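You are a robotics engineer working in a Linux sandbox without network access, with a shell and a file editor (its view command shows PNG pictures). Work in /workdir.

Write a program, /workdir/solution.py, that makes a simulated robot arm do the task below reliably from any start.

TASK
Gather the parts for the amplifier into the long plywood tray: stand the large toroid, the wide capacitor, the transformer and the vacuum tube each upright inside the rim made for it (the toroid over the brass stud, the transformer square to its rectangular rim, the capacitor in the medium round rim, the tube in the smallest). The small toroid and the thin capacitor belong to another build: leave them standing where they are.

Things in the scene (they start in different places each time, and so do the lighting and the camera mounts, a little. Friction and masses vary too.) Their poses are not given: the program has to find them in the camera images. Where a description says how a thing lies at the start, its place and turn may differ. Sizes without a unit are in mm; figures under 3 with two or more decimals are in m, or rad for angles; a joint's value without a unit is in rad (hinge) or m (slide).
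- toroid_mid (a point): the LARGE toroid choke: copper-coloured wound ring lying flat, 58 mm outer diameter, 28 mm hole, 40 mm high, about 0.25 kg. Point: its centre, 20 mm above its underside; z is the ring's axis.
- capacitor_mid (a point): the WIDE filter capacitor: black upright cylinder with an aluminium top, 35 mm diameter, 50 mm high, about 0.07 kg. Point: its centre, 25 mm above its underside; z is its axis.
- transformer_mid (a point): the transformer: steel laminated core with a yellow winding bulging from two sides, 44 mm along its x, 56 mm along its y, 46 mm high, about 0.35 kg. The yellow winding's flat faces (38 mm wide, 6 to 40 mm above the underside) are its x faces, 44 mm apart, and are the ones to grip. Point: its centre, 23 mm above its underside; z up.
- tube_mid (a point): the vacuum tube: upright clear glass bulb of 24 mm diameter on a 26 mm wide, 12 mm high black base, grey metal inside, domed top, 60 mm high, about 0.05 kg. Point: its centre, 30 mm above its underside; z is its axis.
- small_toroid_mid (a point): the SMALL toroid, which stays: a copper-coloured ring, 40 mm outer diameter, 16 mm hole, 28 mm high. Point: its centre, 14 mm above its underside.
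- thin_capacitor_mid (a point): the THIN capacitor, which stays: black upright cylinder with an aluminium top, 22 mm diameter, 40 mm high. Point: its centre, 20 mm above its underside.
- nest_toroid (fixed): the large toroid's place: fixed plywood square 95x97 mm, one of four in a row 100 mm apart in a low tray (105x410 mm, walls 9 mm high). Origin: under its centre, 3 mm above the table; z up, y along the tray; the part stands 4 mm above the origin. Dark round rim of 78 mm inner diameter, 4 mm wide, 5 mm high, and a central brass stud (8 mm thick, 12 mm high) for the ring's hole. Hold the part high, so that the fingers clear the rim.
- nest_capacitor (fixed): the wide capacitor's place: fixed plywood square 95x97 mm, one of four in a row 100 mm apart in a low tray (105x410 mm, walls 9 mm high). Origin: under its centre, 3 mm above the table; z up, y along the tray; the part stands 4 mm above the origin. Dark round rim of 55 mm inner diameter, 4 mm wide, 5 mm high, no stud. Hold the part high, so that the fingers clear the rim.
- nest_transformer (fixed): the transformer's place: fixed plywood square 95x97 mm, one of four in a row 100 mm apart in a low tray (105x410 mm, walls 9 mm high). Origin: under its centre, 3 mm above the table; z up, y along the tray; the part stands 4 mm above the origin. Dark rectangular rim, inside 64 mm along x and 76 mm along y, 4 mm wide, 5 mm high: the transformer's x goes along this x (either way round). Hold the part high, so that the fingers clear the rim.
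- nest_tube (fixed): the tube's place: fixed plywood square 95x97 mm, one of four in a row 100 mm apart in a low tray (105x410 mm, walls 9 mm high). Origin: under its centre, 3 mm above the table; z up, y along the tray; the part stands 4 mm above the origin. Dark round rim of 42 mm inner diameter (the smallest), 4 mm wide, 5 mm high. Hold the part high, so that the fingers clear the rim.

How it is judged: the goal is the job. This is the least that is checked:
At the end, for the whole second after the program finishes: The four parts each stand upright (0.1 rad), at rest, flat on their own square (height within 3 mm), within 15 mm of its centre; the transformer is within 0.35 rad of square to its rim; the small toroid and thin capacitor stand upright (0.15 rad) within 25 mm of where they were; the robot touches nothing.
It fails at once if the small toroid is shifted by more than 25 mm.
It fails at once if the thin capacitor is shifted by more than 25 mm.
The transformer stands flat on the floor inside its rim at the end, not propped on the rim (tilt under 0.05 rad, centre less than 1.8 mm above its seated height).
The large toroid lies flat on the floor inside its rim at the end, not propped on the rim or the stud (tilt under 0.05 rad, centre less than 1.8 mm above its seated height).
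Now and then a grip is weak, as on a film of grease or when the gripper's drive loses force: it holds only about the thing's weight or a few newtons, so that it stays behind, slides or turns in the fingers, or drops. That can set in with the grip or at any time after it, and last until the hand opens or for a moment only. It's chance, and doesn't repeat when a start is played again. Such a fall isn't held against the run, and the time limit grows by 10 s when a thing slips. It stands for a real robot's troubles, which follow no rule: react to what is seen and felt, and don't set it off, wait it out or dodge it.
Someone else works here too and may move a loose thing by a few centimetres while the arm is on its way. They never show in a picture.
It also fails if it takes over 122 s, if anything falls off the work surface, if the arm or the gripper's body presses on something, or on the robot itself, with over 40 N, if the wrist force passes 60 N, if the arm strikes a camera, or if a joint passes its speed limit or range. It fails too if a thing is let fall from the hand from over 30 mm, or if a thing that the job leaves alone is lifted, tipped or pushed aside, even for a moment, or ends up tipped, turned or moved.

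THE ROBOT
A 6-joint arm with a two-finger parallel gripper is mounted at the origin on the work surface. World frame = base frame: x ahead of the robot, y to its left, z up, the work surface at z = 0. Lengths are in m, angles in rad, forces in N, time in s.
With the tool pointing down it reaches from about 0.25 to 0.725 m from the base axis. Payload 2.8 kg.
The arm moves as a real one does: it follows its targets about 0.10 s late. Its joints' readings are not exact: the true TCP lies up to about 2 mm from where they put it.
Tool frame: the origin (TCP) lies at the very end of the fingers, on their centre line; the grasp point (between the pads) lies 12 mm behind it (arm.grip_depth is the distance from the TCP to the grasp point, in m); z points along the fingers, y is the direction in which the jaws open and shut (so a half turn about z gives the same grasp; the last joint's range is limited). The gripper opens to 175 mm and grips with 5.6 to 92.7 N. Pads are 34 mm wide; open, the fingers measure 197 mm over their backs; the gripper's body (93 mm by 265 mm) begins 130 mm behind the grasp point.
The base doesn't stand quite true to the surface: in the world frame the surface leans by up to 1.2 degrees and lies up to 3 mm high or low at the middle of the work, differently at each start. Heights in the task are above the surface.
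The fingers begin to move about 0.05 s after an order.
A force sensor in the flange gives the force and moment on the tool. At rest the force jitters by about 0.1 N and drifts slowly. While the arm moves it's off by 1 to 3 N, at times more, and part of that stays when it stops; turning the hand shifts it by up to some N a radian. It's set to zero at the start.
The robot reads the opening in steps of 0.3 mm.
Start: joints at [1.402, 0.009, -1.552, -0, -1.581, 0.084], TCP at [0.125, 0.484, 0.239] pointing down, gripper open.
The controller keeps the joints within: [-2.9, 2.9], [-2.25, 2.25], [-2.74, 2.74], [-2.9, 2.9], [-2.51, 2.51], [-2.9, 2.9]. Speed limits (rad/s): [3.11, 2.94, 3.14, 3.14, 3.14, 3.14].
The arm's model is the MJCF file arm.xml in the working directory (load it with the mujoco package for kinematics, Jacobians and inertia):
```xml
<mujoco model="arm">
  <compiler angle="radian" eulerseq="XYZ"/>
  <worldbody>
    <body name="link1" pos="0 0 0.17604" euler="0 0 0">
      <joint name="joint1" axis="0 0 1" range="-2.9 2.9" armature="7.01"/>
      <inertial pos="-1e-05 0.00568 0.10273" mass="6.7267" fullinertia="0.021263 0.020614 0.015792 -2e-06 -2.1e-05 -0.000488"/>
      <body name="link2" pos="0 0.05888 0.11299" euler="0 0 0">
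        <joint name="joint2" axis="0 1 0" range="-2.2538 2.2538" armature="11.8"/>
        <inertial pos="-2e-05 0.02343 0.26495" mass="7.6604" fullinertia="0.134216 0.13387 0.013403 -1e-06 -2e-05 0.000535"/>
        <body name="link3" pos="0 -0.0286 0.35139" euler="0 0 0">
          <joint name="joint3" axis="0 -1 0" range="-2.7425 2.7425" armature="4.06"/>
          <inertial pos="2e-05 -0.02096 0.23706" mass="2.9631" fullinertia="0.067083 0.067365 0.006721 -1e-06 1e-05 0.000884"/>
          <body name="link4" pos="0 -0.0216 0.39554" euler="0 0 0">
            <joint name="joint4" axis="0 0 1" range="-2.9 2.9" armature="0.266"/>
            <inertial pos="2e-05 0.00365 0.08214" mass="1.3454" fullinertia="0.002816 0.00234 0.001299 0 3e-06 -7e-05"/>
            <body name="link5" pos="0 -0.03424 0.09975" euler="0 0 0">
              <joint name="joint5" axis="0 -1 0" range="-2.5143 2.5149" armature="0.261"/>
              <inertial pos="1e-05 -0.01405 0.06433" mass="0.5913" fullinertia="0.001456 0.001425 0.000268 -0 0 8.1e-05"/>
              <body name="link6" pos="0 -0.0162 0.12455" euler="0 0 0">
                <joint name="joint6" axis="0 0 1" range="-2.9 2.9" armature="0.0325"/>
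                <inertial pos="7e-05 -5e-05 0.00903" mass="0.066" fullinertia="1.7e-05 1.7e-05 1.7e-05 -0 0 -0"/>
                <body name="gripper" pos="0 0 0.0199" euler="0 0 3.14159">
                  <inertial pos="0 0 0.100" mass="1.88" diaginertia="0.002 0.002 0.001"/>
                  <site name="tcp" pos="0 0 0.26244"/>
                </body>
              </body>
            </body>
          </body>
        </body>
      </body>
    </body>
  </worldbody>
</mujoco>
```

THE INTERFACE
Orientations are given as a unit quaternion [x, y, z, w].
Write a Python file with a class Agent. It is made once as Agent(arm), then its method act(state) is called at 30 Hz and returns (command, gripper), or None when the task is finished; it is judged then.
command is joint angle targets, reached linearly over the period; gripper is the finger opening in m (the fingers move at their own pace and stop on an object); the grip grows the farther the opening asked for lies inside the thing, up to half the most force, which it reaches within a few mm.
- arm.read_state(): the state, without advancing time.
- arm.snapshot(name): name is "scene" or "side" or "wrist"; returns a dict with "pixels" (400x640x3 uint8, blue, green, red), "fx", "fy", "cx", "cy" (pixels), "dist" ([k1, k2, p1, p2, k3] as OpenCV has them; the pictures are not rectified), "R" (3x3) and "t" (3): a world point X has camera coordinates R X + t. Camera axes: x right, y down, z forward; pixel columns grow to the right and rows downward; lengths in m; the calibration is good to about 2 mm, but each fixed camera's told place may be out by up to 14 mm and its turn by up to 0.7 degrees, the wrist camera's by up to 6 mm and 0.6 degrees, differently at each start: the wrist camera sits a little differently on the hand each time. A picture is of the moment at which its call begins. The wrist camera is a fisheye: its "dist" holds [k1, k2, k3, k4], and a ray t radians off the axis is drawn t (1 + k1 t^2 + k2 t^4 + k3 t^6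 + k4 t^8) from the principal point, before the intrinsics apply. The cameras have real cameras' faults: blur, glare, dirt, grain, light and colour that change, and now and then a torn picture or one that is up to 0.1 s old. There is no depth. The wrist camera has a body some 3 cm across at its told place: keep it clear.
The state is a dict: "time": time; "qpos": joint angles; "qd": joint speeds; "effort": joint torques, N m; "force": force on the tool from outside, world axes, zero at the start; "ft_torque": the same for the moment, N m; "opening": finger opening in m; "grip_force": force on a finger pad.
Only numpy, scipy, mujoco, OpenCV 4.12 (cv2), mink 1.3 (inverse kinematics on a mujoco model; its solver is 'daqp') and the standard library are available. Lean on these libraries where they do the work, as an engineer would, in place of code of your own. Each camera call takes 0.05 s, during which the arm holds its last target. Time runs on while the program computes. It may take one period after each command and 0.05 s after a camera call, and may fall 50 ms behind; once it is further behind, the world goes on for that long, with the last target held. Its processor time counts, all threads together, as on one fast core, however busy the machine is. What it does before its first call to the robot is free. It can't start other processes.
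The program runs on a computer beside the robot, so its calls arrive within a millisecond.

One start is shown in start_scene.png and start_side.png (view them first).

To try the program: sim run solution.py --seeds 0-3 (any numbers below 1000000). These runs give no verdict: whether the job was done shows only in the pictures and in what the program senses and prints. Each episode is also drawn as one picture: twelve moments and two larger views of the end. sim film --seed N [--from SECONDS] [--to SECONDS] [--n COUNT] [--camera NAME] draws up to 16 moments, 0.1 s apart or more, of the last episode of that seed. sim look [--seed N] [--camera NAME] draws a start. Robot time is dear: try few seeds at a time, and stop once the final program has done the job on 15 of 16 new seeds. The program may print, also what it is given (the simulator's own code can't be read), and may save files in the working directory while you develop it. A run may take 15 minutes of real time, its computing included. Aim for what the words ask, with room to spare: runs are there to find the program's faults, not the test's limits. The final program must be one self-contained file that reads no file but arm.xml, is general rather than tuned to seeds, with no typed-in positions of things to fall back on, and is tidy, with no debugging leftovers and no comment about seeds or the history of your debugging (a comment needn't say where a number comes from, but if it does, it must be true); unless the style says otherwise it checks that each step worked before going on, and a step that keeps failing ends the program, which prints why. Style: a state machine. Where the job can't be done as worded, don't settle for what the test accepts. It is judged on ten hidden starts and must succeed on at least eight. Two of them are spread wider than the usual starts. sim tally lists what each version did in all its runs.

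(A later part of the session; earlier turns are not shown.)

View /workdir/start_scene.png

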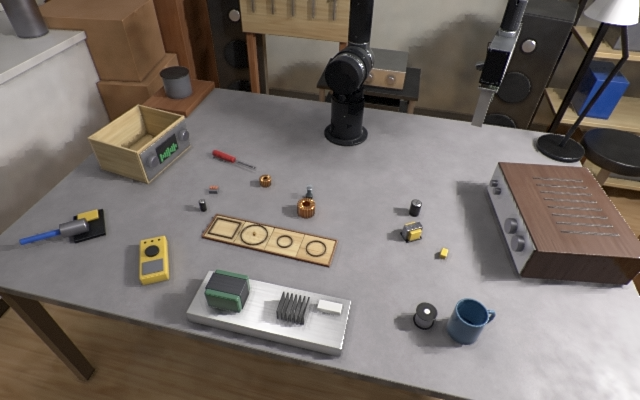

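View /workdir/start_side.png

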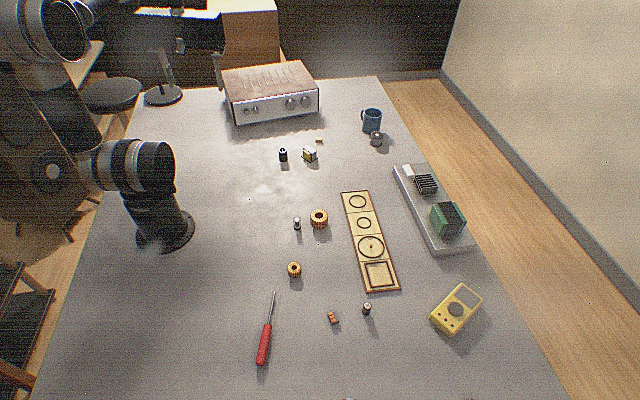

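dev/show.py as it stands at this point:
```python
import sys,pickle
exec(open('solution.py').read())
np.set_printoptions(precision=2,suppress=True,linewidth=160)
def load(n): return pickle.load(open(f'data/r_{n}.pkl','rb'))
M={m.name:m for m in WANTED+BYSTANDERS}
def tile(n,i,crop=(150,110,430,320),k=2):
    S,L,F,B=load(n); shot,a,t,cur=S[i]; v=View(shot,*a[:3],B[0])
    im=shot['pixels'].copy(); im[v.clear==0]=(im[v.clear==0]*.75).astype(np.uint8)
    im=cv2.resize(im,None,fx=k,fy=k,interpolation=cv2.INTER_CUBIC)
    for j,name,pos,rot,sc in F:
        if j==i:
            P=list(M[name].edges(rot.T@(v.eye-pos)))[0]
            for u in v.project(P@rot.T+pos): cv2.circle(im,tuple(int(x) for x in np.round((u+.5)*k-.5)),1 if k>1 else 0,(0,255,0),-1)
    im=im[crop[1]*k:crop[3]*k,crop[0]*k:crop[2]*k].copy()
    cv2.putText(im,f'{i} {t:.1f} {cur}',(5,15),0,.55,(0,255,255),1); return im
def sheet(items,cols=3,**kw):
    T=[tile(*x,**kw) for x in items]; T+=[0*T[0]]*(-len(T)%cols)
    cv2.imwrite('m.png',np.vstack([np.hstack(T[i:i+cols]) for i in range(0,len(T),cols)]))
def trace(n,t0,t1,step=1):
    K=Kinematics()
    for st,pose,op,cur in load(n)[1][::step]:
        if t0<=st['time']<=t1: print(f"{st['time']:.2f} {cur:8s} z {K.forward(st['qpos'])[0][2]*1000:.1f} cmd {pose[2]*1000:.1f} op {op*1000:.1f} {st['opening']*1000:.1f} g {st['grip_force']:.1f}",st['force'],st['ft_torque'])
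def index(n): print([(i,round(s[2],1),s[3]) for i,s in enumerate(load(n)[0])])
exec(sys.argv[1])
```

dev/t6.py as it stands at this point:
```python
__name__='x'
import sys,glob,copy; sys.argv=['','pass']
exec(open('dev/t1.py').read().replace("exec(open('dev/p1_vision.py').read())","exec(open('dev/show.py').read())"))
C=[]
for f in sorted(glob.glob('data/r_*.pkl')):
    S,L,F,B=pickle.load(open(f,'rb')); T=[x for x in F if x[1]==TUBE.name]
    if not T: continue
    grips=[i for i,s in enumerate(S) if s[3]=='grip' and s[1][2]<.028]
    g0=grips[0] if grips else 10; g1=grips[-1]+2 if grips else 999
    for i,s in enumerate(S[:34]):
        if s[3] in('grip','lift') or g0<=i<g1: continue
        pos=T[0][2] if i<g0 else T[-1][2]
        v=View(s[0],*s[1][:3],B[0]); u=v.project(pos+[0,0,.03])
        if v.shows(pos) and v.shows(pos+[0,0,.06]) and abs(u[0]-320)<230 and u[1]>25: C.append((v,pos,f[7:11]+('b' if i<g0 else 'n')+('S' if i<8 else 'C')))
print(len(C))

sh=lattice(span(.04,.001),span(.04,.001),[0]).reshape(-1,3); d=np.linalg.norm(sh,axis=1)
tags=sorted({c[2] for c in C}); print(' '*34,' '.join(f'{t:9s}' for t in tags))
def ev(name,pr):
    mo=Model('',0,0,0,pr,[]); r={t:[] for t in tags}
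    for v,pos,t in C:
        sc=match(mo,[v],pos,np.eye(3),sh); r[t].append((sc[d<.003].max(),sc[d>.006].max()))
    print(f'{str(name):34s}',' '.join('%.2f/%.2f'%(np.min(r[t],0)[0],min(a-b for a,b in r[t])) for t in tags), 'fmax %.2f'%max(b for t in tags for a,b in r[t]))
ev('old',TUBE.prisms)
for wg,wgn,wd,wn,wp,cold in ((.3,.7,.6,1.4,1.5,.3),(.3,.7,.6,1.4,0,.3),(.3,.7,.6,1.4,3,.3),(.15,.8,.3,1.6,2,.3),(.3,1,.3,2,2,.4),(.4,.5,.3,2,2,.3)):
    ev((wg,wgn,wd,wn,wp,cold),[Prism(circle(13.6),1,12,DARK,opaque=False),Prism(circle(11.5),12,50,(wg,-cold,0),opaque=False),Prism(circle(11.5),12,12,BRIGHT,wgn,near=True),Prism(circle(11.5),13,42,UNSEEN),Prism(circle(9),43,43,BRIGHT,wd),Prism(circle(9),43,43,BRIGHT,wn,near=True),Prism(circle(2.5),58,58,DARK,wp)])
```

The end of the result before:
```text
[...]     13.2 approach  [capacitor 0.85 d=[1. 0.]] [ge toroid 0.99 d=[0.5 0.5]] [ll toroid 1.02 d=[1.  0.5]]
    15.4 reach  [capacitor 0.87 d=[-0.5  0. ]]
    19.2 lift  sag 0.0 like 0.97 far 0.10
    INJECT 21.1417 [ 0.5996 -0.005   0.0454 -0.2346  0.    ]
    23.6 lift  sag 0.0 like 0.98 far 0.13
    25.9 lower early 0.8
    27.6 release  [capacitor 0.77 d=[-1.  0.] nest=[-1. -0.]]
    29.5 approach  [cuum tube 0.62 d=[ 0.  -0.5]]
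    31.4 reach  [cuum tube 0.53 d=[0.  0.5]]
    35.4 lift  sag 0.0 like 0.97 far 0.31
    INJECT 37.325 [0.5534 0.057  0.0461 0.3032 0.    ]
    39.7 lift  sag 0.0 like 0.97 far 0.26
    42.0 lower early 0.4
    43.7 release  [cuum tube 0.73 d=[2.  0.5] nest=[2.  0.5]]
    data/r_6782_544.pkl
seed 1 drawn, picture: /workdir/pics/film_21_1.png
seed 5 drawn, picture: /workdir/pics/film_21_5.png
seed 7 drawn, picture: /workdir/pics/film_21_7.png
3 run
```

```bash
cd /workdir; python dev/show.py "
n='6595_703';index(n)
trace(n,20.3,21.9,2)
sheet([(n,i) for i in range(10,22)],crop=(170,110,410,310),cols=4)"; python dev/show.py "
for n in ('6769_316','6782_544'):
  L=load(n)[1]; f=[np.linalg.norm(x[0]['force']) for x in L]; t=L[np.argmax(f)][0]['time']; trace(n,t-.9,t+.2,1); print()"
```

View /workdir/m.png

```text
[(0, 1.3, 'survey'), (1, 2.5, 'survey'), (2, 3.6, 'survey'), (3, 4.7, 'survey'), (4, 5.8, 'survey'), (5, 6.9, 'survey'), (6, 9.1, 'calibrate'), (7, 11.4, 'calibrate'), (8, 14.9, 'approach'), (9, 16.4, 'reach'), (10, 18.8, 'grip'), (11, 19.7, 'lift'), (12, 22.4, 'grip'), (13, 23.3, 'lift'), (14, 27.6, 'release'), (15, 29.0, 'approach'), (16, 30.4, 'reach'), (17, 32.8, 'grip'), (18, 33.6, 'lift'), (19, 37.9, 'release'), (20, 39.3, 'approach'), (21, 40.7, 'reach'), (22, 43.1, 'grip'), (23, 43.9, 'lift'), (24, 48.2, 'release'), (25, 50.3, 'approach'), (26, 51.8, 'reach'), (27, 54.4, 'grip'), (28, 55.3, 'lift'), (29, 58.9, 'grip'), (30, 60.0, 'grip'), (31, 61.0, 'lift'), (32, 64.5, 'grip'), (33, 65.4, 'lift'), (34, 70.2, 'release')]
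20.32 carry    z 47.0 cmd 45.2 op 27.0 34.3 g 46.3 [-4.83  0.3  -1.27] [ 0.    0.06 -0.01]
20.38 carry    z 46.4 cmd 45.0 op 27.0 34.3 g 46.3 [-2.56 -0.1   0.03] [ 0.02  0.02 -0.01]
20.45 carry    z 45.9 cmd 44.8 op 27.0 34.3 g 46.3 [-3.27  1.   -2.38] [ 0.01  0.02 -0.02]
20.52 regrip   z 45.5 cmd 45.5 op 46.3 35.4 g 0.0 [-3.68  0.97  1.52] [-0.02 -0.03 -0.  ]
20.58 regrip   z 44.6 cmd 45.5 op 46.3 35.9 g 0.0 [ 0.11 -0.55  0.66] [ 0.01 -0.48 -0.01]
20.65 regrip   z 43.7 cmd 45.5 op 46.3 35.9 g 0.0 [-2.94 -0.47 -0.48] [-0.06 -0.11 -0.02]
20.72 regrip   z 44.2 cmd 45.5 op 46.3 35.9 g 0.0 [-4.76  0.03  0.22] [-0.01  0.06 -0.01]
20.78 regrip   z 45.2 cmd 45.5 op 46.3 35.9 g 0.0 [-4.08 -0.45  0.52] [-0.01  0.01 -0.02]
20.85 regrip   z 45.9 cmd 45.5 op 46.3 37.0 g 0.0 [-4.32  0.02 -0.27] [-0.02  0.03 -0.02]
20.92 regrip   z 46.1 cmd 45.1 op 46.3 43.7 g 0.0 [-4.54  0.16 -0.68] [-0.01  0.04 -0.03]
20.98 regrip   z 46.0 cmd 43.4 op 46.3 45.6 g 0.0 [-3.82  0.31 -0.15] [-0.    0.01 -0.01]
21.05 regrip   z 45.6 cmd 40.8 op 46.3 46.2 g 0.0 [-3.76 -0.02 -0.02] [-0.   -0.   -0.02]
21.12 regrip   z 44.7 cmd 38.2 op 46.3 46.2 g 0.0 [-4.56  0.09  0.31] [-0.01  0.09 -0.01]
21.18 regrip   z 42.9 cmd 35.5 op 46.3 46.2 g 0.0 [-3.33  0.2  -0.16] [-0.01  0.01 -0.01]
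21.25 regrip   z 40.0 cmd 32.8 op 46.3 46.2 g 0.0 [-4.31  0.43 -0.39] [-0.01  0.02 -0.  ]
21.32 regrip   z 36.6 cmd 30.2 op 46.3 46.2 g 0.0 [-4.62 -0.02  0.73] [-0.01  0.01 -0.02]
21.38 regrip   z 33.3 cmd 27.5 op 46.3 46.2 g 0.0 [-4.02 -0.07  0.44] [-0.01  0.02 -0.02]
21.45 regrip   z 30.2 cmd 24.8 op 46.3 46.2 g 0.0 [-4.03  0.5   0.53] [-0.01  0.02 -0.  ]
21.52 regrip   z 27.3 cmd 22.2 op 46.3 46.2 g 0.0 [-4.07  0.75 -0.02] [-0.01  0.02 -0.02]
21.58 regrip   z 24.5 cmd 19.6 op 46.3 46.2 g 0.0 [-3.63  0.24  0.22] [-0.01  0.03 -0.01]
21.65 regrip   z 21.8 cmd 17.7 op 46.3 46.2 g 0.0 [-4.03  0.8   0.38] [-0.01  0.01 -0.01]
21.72 regrip   z 19.3 cmd 17.2 op 46.3 46.2 g 0.0 [-4.03  0.51  0.3 ] [-0.    0.03  0.  ]
21.78 regrip   z 17.5 cmd 17.2 op 46.3 46.2 g 0.0 [-3.05  0.87 -0.37] [-0.01  0.02 -0.01]
21.85 grip     z 16.9 cmd 17.2 op 42.3 46.2 g 0.0 [-3.74  0.93  0.44] [-0.01  0.02 -0.  ]
37.93 carry    z 40.5 cmd 39.9 op 16.0 23.0 g 46.3 [ 3.16 -1.35 -0.31] [-0.12 -0.15 -0.1 ]
37.97 carry    z 40.9 cmd 40.0 op 16.0 23.0 g 46.3 [ 3.3  -2.69  0.81] [-0.17 -0.15 -0.11]
38.00 carry    z 41.2 cmd 40.1 op 16.0 23.0 g 46.3 [ 2.85 -1.14  0.18] [-0.14 -0.15 -0.09]
38.03 carry    z 41.4 cmd 40.2 op 16.0 23.0 g 46.3 [ 2.16 -2.34 -1.05] [-0.16 -0.17 -0.12]
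38.07 carry    z 41.5 cmd 40.3 op 16.0 23.0 g 46.3 [ 3.38 -1.97 -1.27] [-0.17 -0.19 -0.13]
38.10 carry    z 41.6 cmd 40.4 op 16.0 23.0 g 46.3 [ 1.64 -1.88  0.08] [-0.1  -0.09 -0.06]
38.13 carry    z 41.7 cmd 40.5 op 16.0 23.0 g 46.3 [ 2.29 -2.91  0.13] [-0.14 -0.14 -0.1 ]
38.17 carry    z 41.8 cmd 40.5 op 16.0 23.0 g 46.3 [ 2.08 -2.69 -0.87] [-0.14 -0.15 -0.1 ]
38.20 carry    z 41.9 cmd 40.6 op 16.0 23.0 g 46.3 [ 1.8  -2.27 -0.74] [-0.15 -0.13 -0.09]
38.23 carry    z 41.9 cmd 40.7 op 16.0 23.0 g 46.3 [ 2.52 -3.3   0.62] [-0.15 -0.15 -0.09]
38.27 carry    z 42.0 cmd 40.8 op 16.0 23.0 g 46.3 [ 3.24 -3.83 -0.21] [-0.2  -0.16 -0.09]
38.30 carry    z 42.1 cmd 40.9 op 16.0 23.0 g 46.3 [ 3.98 -3.1  -1.33] [-0.18 -0.16 -0.1 ]
38.33 carry    z 42.1 cmd 41.0 op 16.0 23.0 g 46.3 [ 4.93 -2.98 -1.55] [-0.18 -0.2  -0.11]
38.37 carry    z 42.2 cmd 41.1 op 16.0 23.0 g 46.3 [ 3.27 -2.75 -0.86] [-0.18 -0.17 -0.1 ]
38.40 rescue   z 42.2 cmd 41.1 op 16.0 23.5 g 7.5 [ 3.19 -3.15 -1.89] [-0.22 -0.17 -0.09]
38.43 rescue   z 42.3 cmd 41.0 op 16.0 24.3 g 0.0 [ 3.64 -2.33  0.25] [-0.15 -0.19 -0.11]
38.47 rescue   z 42.3 cmd 40.9 op 16.0 24.6 g 0.0 [5.3  0.08 0.28] [ 0.19 -0.34 -0.11]
38.50 rescue   z 42.2 cmd 40.7 op 16.0 24.8 g 0.0 [5.41 0.35 0.2 ] [ 0.17 -0.38 -0.1 ]
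38.53 rescue   z 42.0 cmd 40.2 op 16.0 24.8 g 0.2 [ 3.75 -0.69  0.09] [ 0.11 -0.35 -0.09]
38.57 rescue   z 41.6 cmd 39.5 op 16.0 24.8 g 0.0 [ 2.77 -2.09 -0.03] [-0.06 -0.21 -0.09]
38.60 rescue   z 41.4 cmd 38.7 op 16.0 25.1 g 0.0 [ 2.5  -3.4  -0.47] [-0.21 -0.11 -0.09]
38.63 rescue   z 41.3 cmd 37.8 op 16.0 25.1 g 0.0 [ 2.2  -2.96 -0.44] [-0.22 -0.12 -0.08]
38.67 rescue   z 41.2 cmd 36.9 op 16.0 25.1 g 0.0 [ 2.04 -2.92  0.17] [-0.19 -0.15 -0.08]
38.70 rescue   z 40.9 cmd 35.9 op 16.0 25.1 g 0.0 [ 3.15 -2.6   0.19] [-0.15 -0.17 -0.12]
38.73 rescue   z 40.4 cmd 35.0 op 16.0 25.1 g 0.0 [ 2.53 -2.83  0.32] [-0.15 -0.15 -0.12]
38.77 rescue   z 39.7 cmd 34.1 op 16.0 24.0 g 0.1 [ 3.34 -2.53  0.64] [-0.11 -0.22 -0.12]
38.80 regrip   z 39.4 cmd 39.4 op 48.0 22.4 g 46.6 [-0.33  0.37 39.72] [ 0.72  0.95 -0.09]
38.83 regrip   z 39.3 cmd 39.4 op 48.0 22.4 g 46.6 [-1.76  2.2  45.52] [ 1.31  1.04 -0.1 ]
38.87 regrip   z 39.2 cmd 39.4 op 48.0 23.2 g 1.2 [ 7.9 -3.1  6. ] [-0.18 -0.76 -0.1 ]
38.90 regrip   z 38.9 cmd 39.4 op 48.0 27.8 g 0.0 [ 3.99 -2.05  0.7 ] [-0.14 -0.3  -0.12]
38.93 regrip   z 38.8 cmd 39.4 op 48.0 34.3 g 0.0 [ 1.43 -2.06 -1.83] [-0.1   0.02 -0.12]
38.97 regrip   z 39.0 cmd 39.4 op 48.0 40.8 g 0.0 [ 4.27 -1.79  2.39] [-0.13 -0.34 -0.11]
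39.00 regrip   z 38.8 cmd 39.4 op 48.0 44.5 g 0.0 [ 1.79 -1.97 -1.27] [-0.13 -0.06 -0.1 ]
39.03 regrip   z 38.9 cmd 39.4 op 48.0 46.2 g 0.0 [ 2.67 -1.98  0.04] [-0.14 -0.17 -0.1 ]

20.71 carry    z 44.9 cmd 44.2 op 27.0 34.3 g 46.3 [-1.63 -4.13 -1.65] [-0.17  0.03 -0.02]
20.74 carry    z 44.6 cmd 44.3 op 27.0 34.3 g 46.3 [-0.18 -3.87 -0.47] [-0.15 -0.02 -0.04]
20.77 carry    z 44.3 cmd 44.4 op 27.0 34.3 g 46.3 [-0.29 -3.7   0.01] [-0.13 -0.04 -0.02]
20.81 carry    z 44.1 cmd 44.5 op 27.0 34.3 g 46.3 [ 0.43 -2.44 -0.37] [-0.09 -0.05 -0.02]
20.84 carry    z 43.9 cmd 44.6 op 27.0 34.3 g 46.3 [ 0.83 -2.2   0.46] [-0.09 -0.06 -0.01]
20.88 carry    z 43.9 cmd 44.7 op 27.0 34.3 g 46.3 [-0.14 -2.67 -0.5 ] [-0.07 -0.05 -0.02]
20.91 carry    z 43.9 cmd 44.8 op 27.0 34.3 g 46.3 [-0.98 -1.57 -0.94] [-0.07 -0.01 -0.02]
20.94 carry    z 44.0 cmd 44.8 op 27.0 34.3 g 46.3 [-0.37 -3.56 -0.73] [-0.08 -0.01 -0.03]
20.98 carry    z 44.1 cmd 44.9 op 27.0 34.3 g 46.3 [-0.23 -3.13 -0.35] [-0.07 -0.02 -0.02]
21.01 carry    z 44.2 cmd 45.0 op 27.0 34.3 g 46.3 [-0.5  -1.95 -0.48] [-0.06 -0.01 -0.02]
21.04 carry    z 44.4 cmd 45.1 op 27.0 34.3 g 46.3 [-0.34 -3.72 -1.48] [-0.09  0.   -0.03]
21.07 carry    z 44.5 cmd 45.2 op 27.0 34.3 g 46.3 [-0.3  -2.26 -0.96] [-0.06 -0.01 -0.02]
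21.11 carry    z 44.7 cmd 45.3 op 27.0 34.3 g 46.3 [ 0.46 -2.32 -0.43] [-0.07 -0.02 -0.03]
21.14 carry    z 44.8 cmd 45.4 op 27.0 34.3 g 46.3 [ 0.32 -3.19 -0.77] [-0.09 -0.   -0.03]
21.18 carry    z 44.9 cmd 45.4 op 27.0 34.3 g 46.3 [-0.22 -2.05 -0.84] [-0.06 -0.   -0.02]
21.21 rescue   z 44.9 cmd 45.4 op 27.0 34.8 g 5.3 [-0.12 -2.81 -0.85] [-0.09 -0.01 -0.03]
21.24 rescue   z 45.0 cmd 45.4 op 27.0 35.4 g 0.0 [ 0.45 -1.8  -0.33] [-0.02 -0.01 -0.03]
21.27 rescue   z 45.1 cmd 45.3 op 27.0 35.6 g 0.0 [-0.39 -0.13 -0.57] [ 0.26  0.   -0.03]
21.31 rescue   z 45.3 cmd 45.0 op 27.0 35.9 g 1.6 [ 0.79  2.55 -0.46] [ 0.    0.02 -0.02]
21.34 rescue   z 45.3 cmd 44.6 op 27.0 35.9 g 0.1 [-0.73  0.67 -0.34] [ 0.26 -0.01 -0.02]
21.38 rescue   z 45.3 cmd 43.9 op 27.0 35.9 g 0.1 [-0.58 -0.56 -0.55] [ 0.16  0.01 -0.02]
21.41 rescue   z 45.3 cmd 43.1 op 27.0 35.9 g 0.1 [-0.72 -3.24 -0.31] [-0.08  0.01 -0.03]
21.44 rescue   z 45.3 cmd 42.2 op 27.0 35.9 g 0.1 [-0.36 -2.82  0.27] [-0.07 -0.02 -0.03]
21.48 rescue   z 45.1 cmd 41.2 op 27.0 35.9 g 0.1 [-0.69 -2.56  0.61] [-0.01 -0.01 -0.03]
21.51 rescue   z 44.9 cmd 40.3 op 27.0 35.9 g 0.1 [-0.68 -2.26  0.47] [ 0.01 -0.01 -0.03]
21.54 rescue   z 44.4 cmd 39.4 op 27.0 35.9 g 0.1 [-0.52 -2.    0.6 ] [ 0.01  0.03 -0.02]
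21.57 rescue   z 43.7 cmd 38.4 op 27.0 35.1 g 0.1 [-0.52 -1.99  0.51] [ 0.03 -0.02 -0.03]
21.61 regrip   z 43.4 cmd 43.4 op 59.0 33.8 g 46.6 [-6.44  4.42 36.33] [ 1.97  1.62 -0.  ]
21.64 regrip   z 43.4 cmd 43.4 op 59.0 33.8 g 46.5 [-6.61  4.79 35.49] [ 2.07  1.74 -0.  ]
21.68 regrip   z 43.2 cmd 43.4 op 59.0 34.6 g 0.1 [ 4.78 -3.58  3.84] [-0.17 -0.65  0.  ]
21.71 regrip   z 42.9 cmd 43.4 op 59.0 39.1 g 0.0 [ 0.48 -2.66  0.48] [-0.02 -0.11 -0.02]
21.74 regrip   z 42.8 cmd 43.4 op 59.0 45.6 g 0.0 [-1.77 -2.39 -1.98] [-0.04  0.14 -0.02]
21.77 regrip   z 43.0 cmd 43.4 op 59.0 52.1 g 0.0 [ 0.56 -2.52  1.81] [-0.05 -0.12 -0.02]
21.81 regrip   z 42.8 cmd 43.4 op 59.0 55.6 g 0.0 [-1.61 -2.83 -1.17] [-0.07  0.12 -0.03]
```

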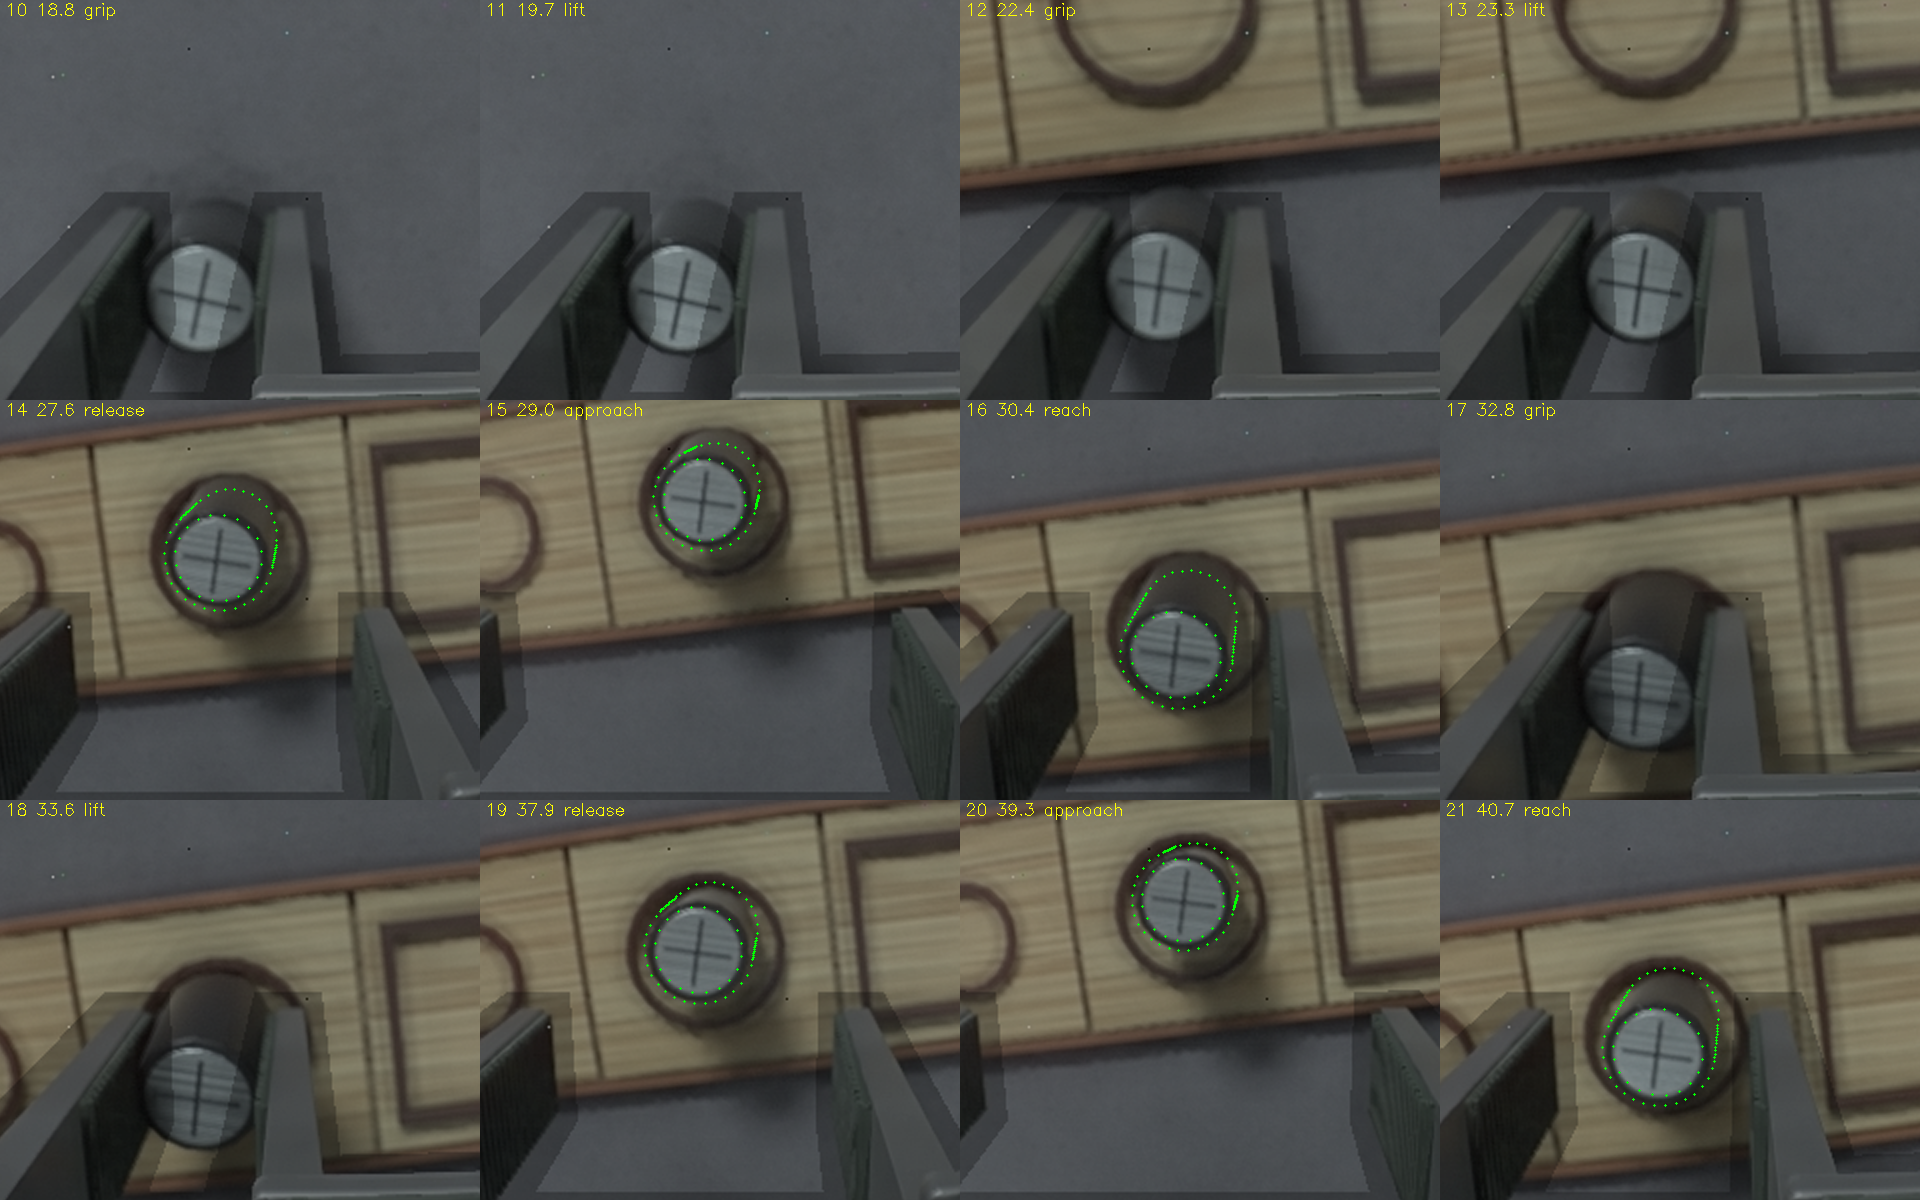

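```bash
cd /workdir; cat > dev/t7.py <<'E'
import sys,glob; sys.argv=['','pass']
exec(open('dev/show.py').read())
T=[]
for f in sorted(glob.glob('data/r_*.pkl')):
    S,L,F,B=pickle.load(open(f,'rb')); b=Bench(); b.mount,b.plane,b.tray,b.slots,_=B
    V=[View(s[0],*s[1][:3],B[0]) for s in S if s[3] in('survey','calibrate')]
    b.find_parts(V); b.find_clutter(V)
    out=[]
    for m in WANTED+BYSTANDERS:
        c=list(b.candidates(m,V)); fs=[x.score for x in c if all(flat_distance(x.pos,p.pos)>.035 for p in b.parts.values())]
        out.append('%.2f/%.2f'%(b.parts[m.name].score,max(fs or [0])))
    g=[x[0]['grip_force'] for x in L if x[3] in('carry',)]
    print(f,out,'min grip',min(g or [0]))
    for v,s in zip(V,S): v.px=s[0]['pixels'].astype(np.float32)
    b.cells=lattice(np.arange(.2,.9,.002),np.arange(-.7,.7,.002))
    im=cv2.merge([b.mosaic(V,0.0,lambda v:v.px[...,k].copy()) for k in range(3)]).astype(np.uint8)
    for p in b.clutter: im[int((p[0]-.2)/.002),int((p[1]+.7)/.002)]=(255,0,255)
    for y in (-.5,.5): im[:,int((y+.7)/.002)]=(0,255,0)
    T.append(im[:350,:700])
T=T[:9];T+=[0*T[0]]*(-len(T)%3); cv2.imwrite('m.png',np.vstack([np.hstack(T[i:i+3]) for i in range(0,len(T),3)]))
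E
rm data/r_6595_703.pkl; python dev/t7.py
```

View /workdir/m.png

```text
data/r_5210_715.pkl ['0.95/0.38', '0.90/0.28', '0.91/0.51', '0.60/0.00', '0.86/0.39', '0.73/0.00'] min grip 46.2373012304306
data/r_6218_359.pkl ['1.02/0.41', '0.92/0.14', '0.88/0.42', '0.54/0.00', '1.02/0.41', '0.70/0.00'] min grip 46.319676335697295
data/r_6487_900.pkl ['1.00/0.45', '0.80/0.12', '0.88/0.47', '0.62/0.00', '1.01/0.44', '0.69/0.00'] min grip 46.28613352775574
data/r_6596_703.pkl ['1.02/0.45', '0.86/0.19', '0.91/0.50', '0.73/0.17', '1.02/0.58', '0.73/0.34'] min grip 46.21276080608368
data/r_6654_117.pkl ['0.66/0.27', '0.71/0.20', '0.84/0.00', '0.63/0.00', '0.99/0.30', '0.79/0.00'] min grip 46.31574496041139
data/r_6749_975.pkl ['1.01/0.28', '0.82/0.15', '0.92/0.00', '0.66/0.11', '1.02/0.41', '0.77/0.19'] min grip 46.19861662387848
data/r_6769_316.pkl ['1.00/0.38', '0.91/0.22', '0.88/0.40', '0.67/0.22', '1.00/0.36', '0.76/0.27'] min grip 46.27465931000188
data/r_6782_544.pkl ['1.02/0.47', '0.93/0.18', '0.90/0.00', '0.54/0.00', '1.02/0.40', '0.64/0.00'] min grip 46.23239681124687
data/r_6900_322.pkl ['1.01/0.42', '0.88/0.17', '0.87/0.00', '0.56/0.18', '1.02/0.31', '0.78/0.13'] min grip 46.284229159355164
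```

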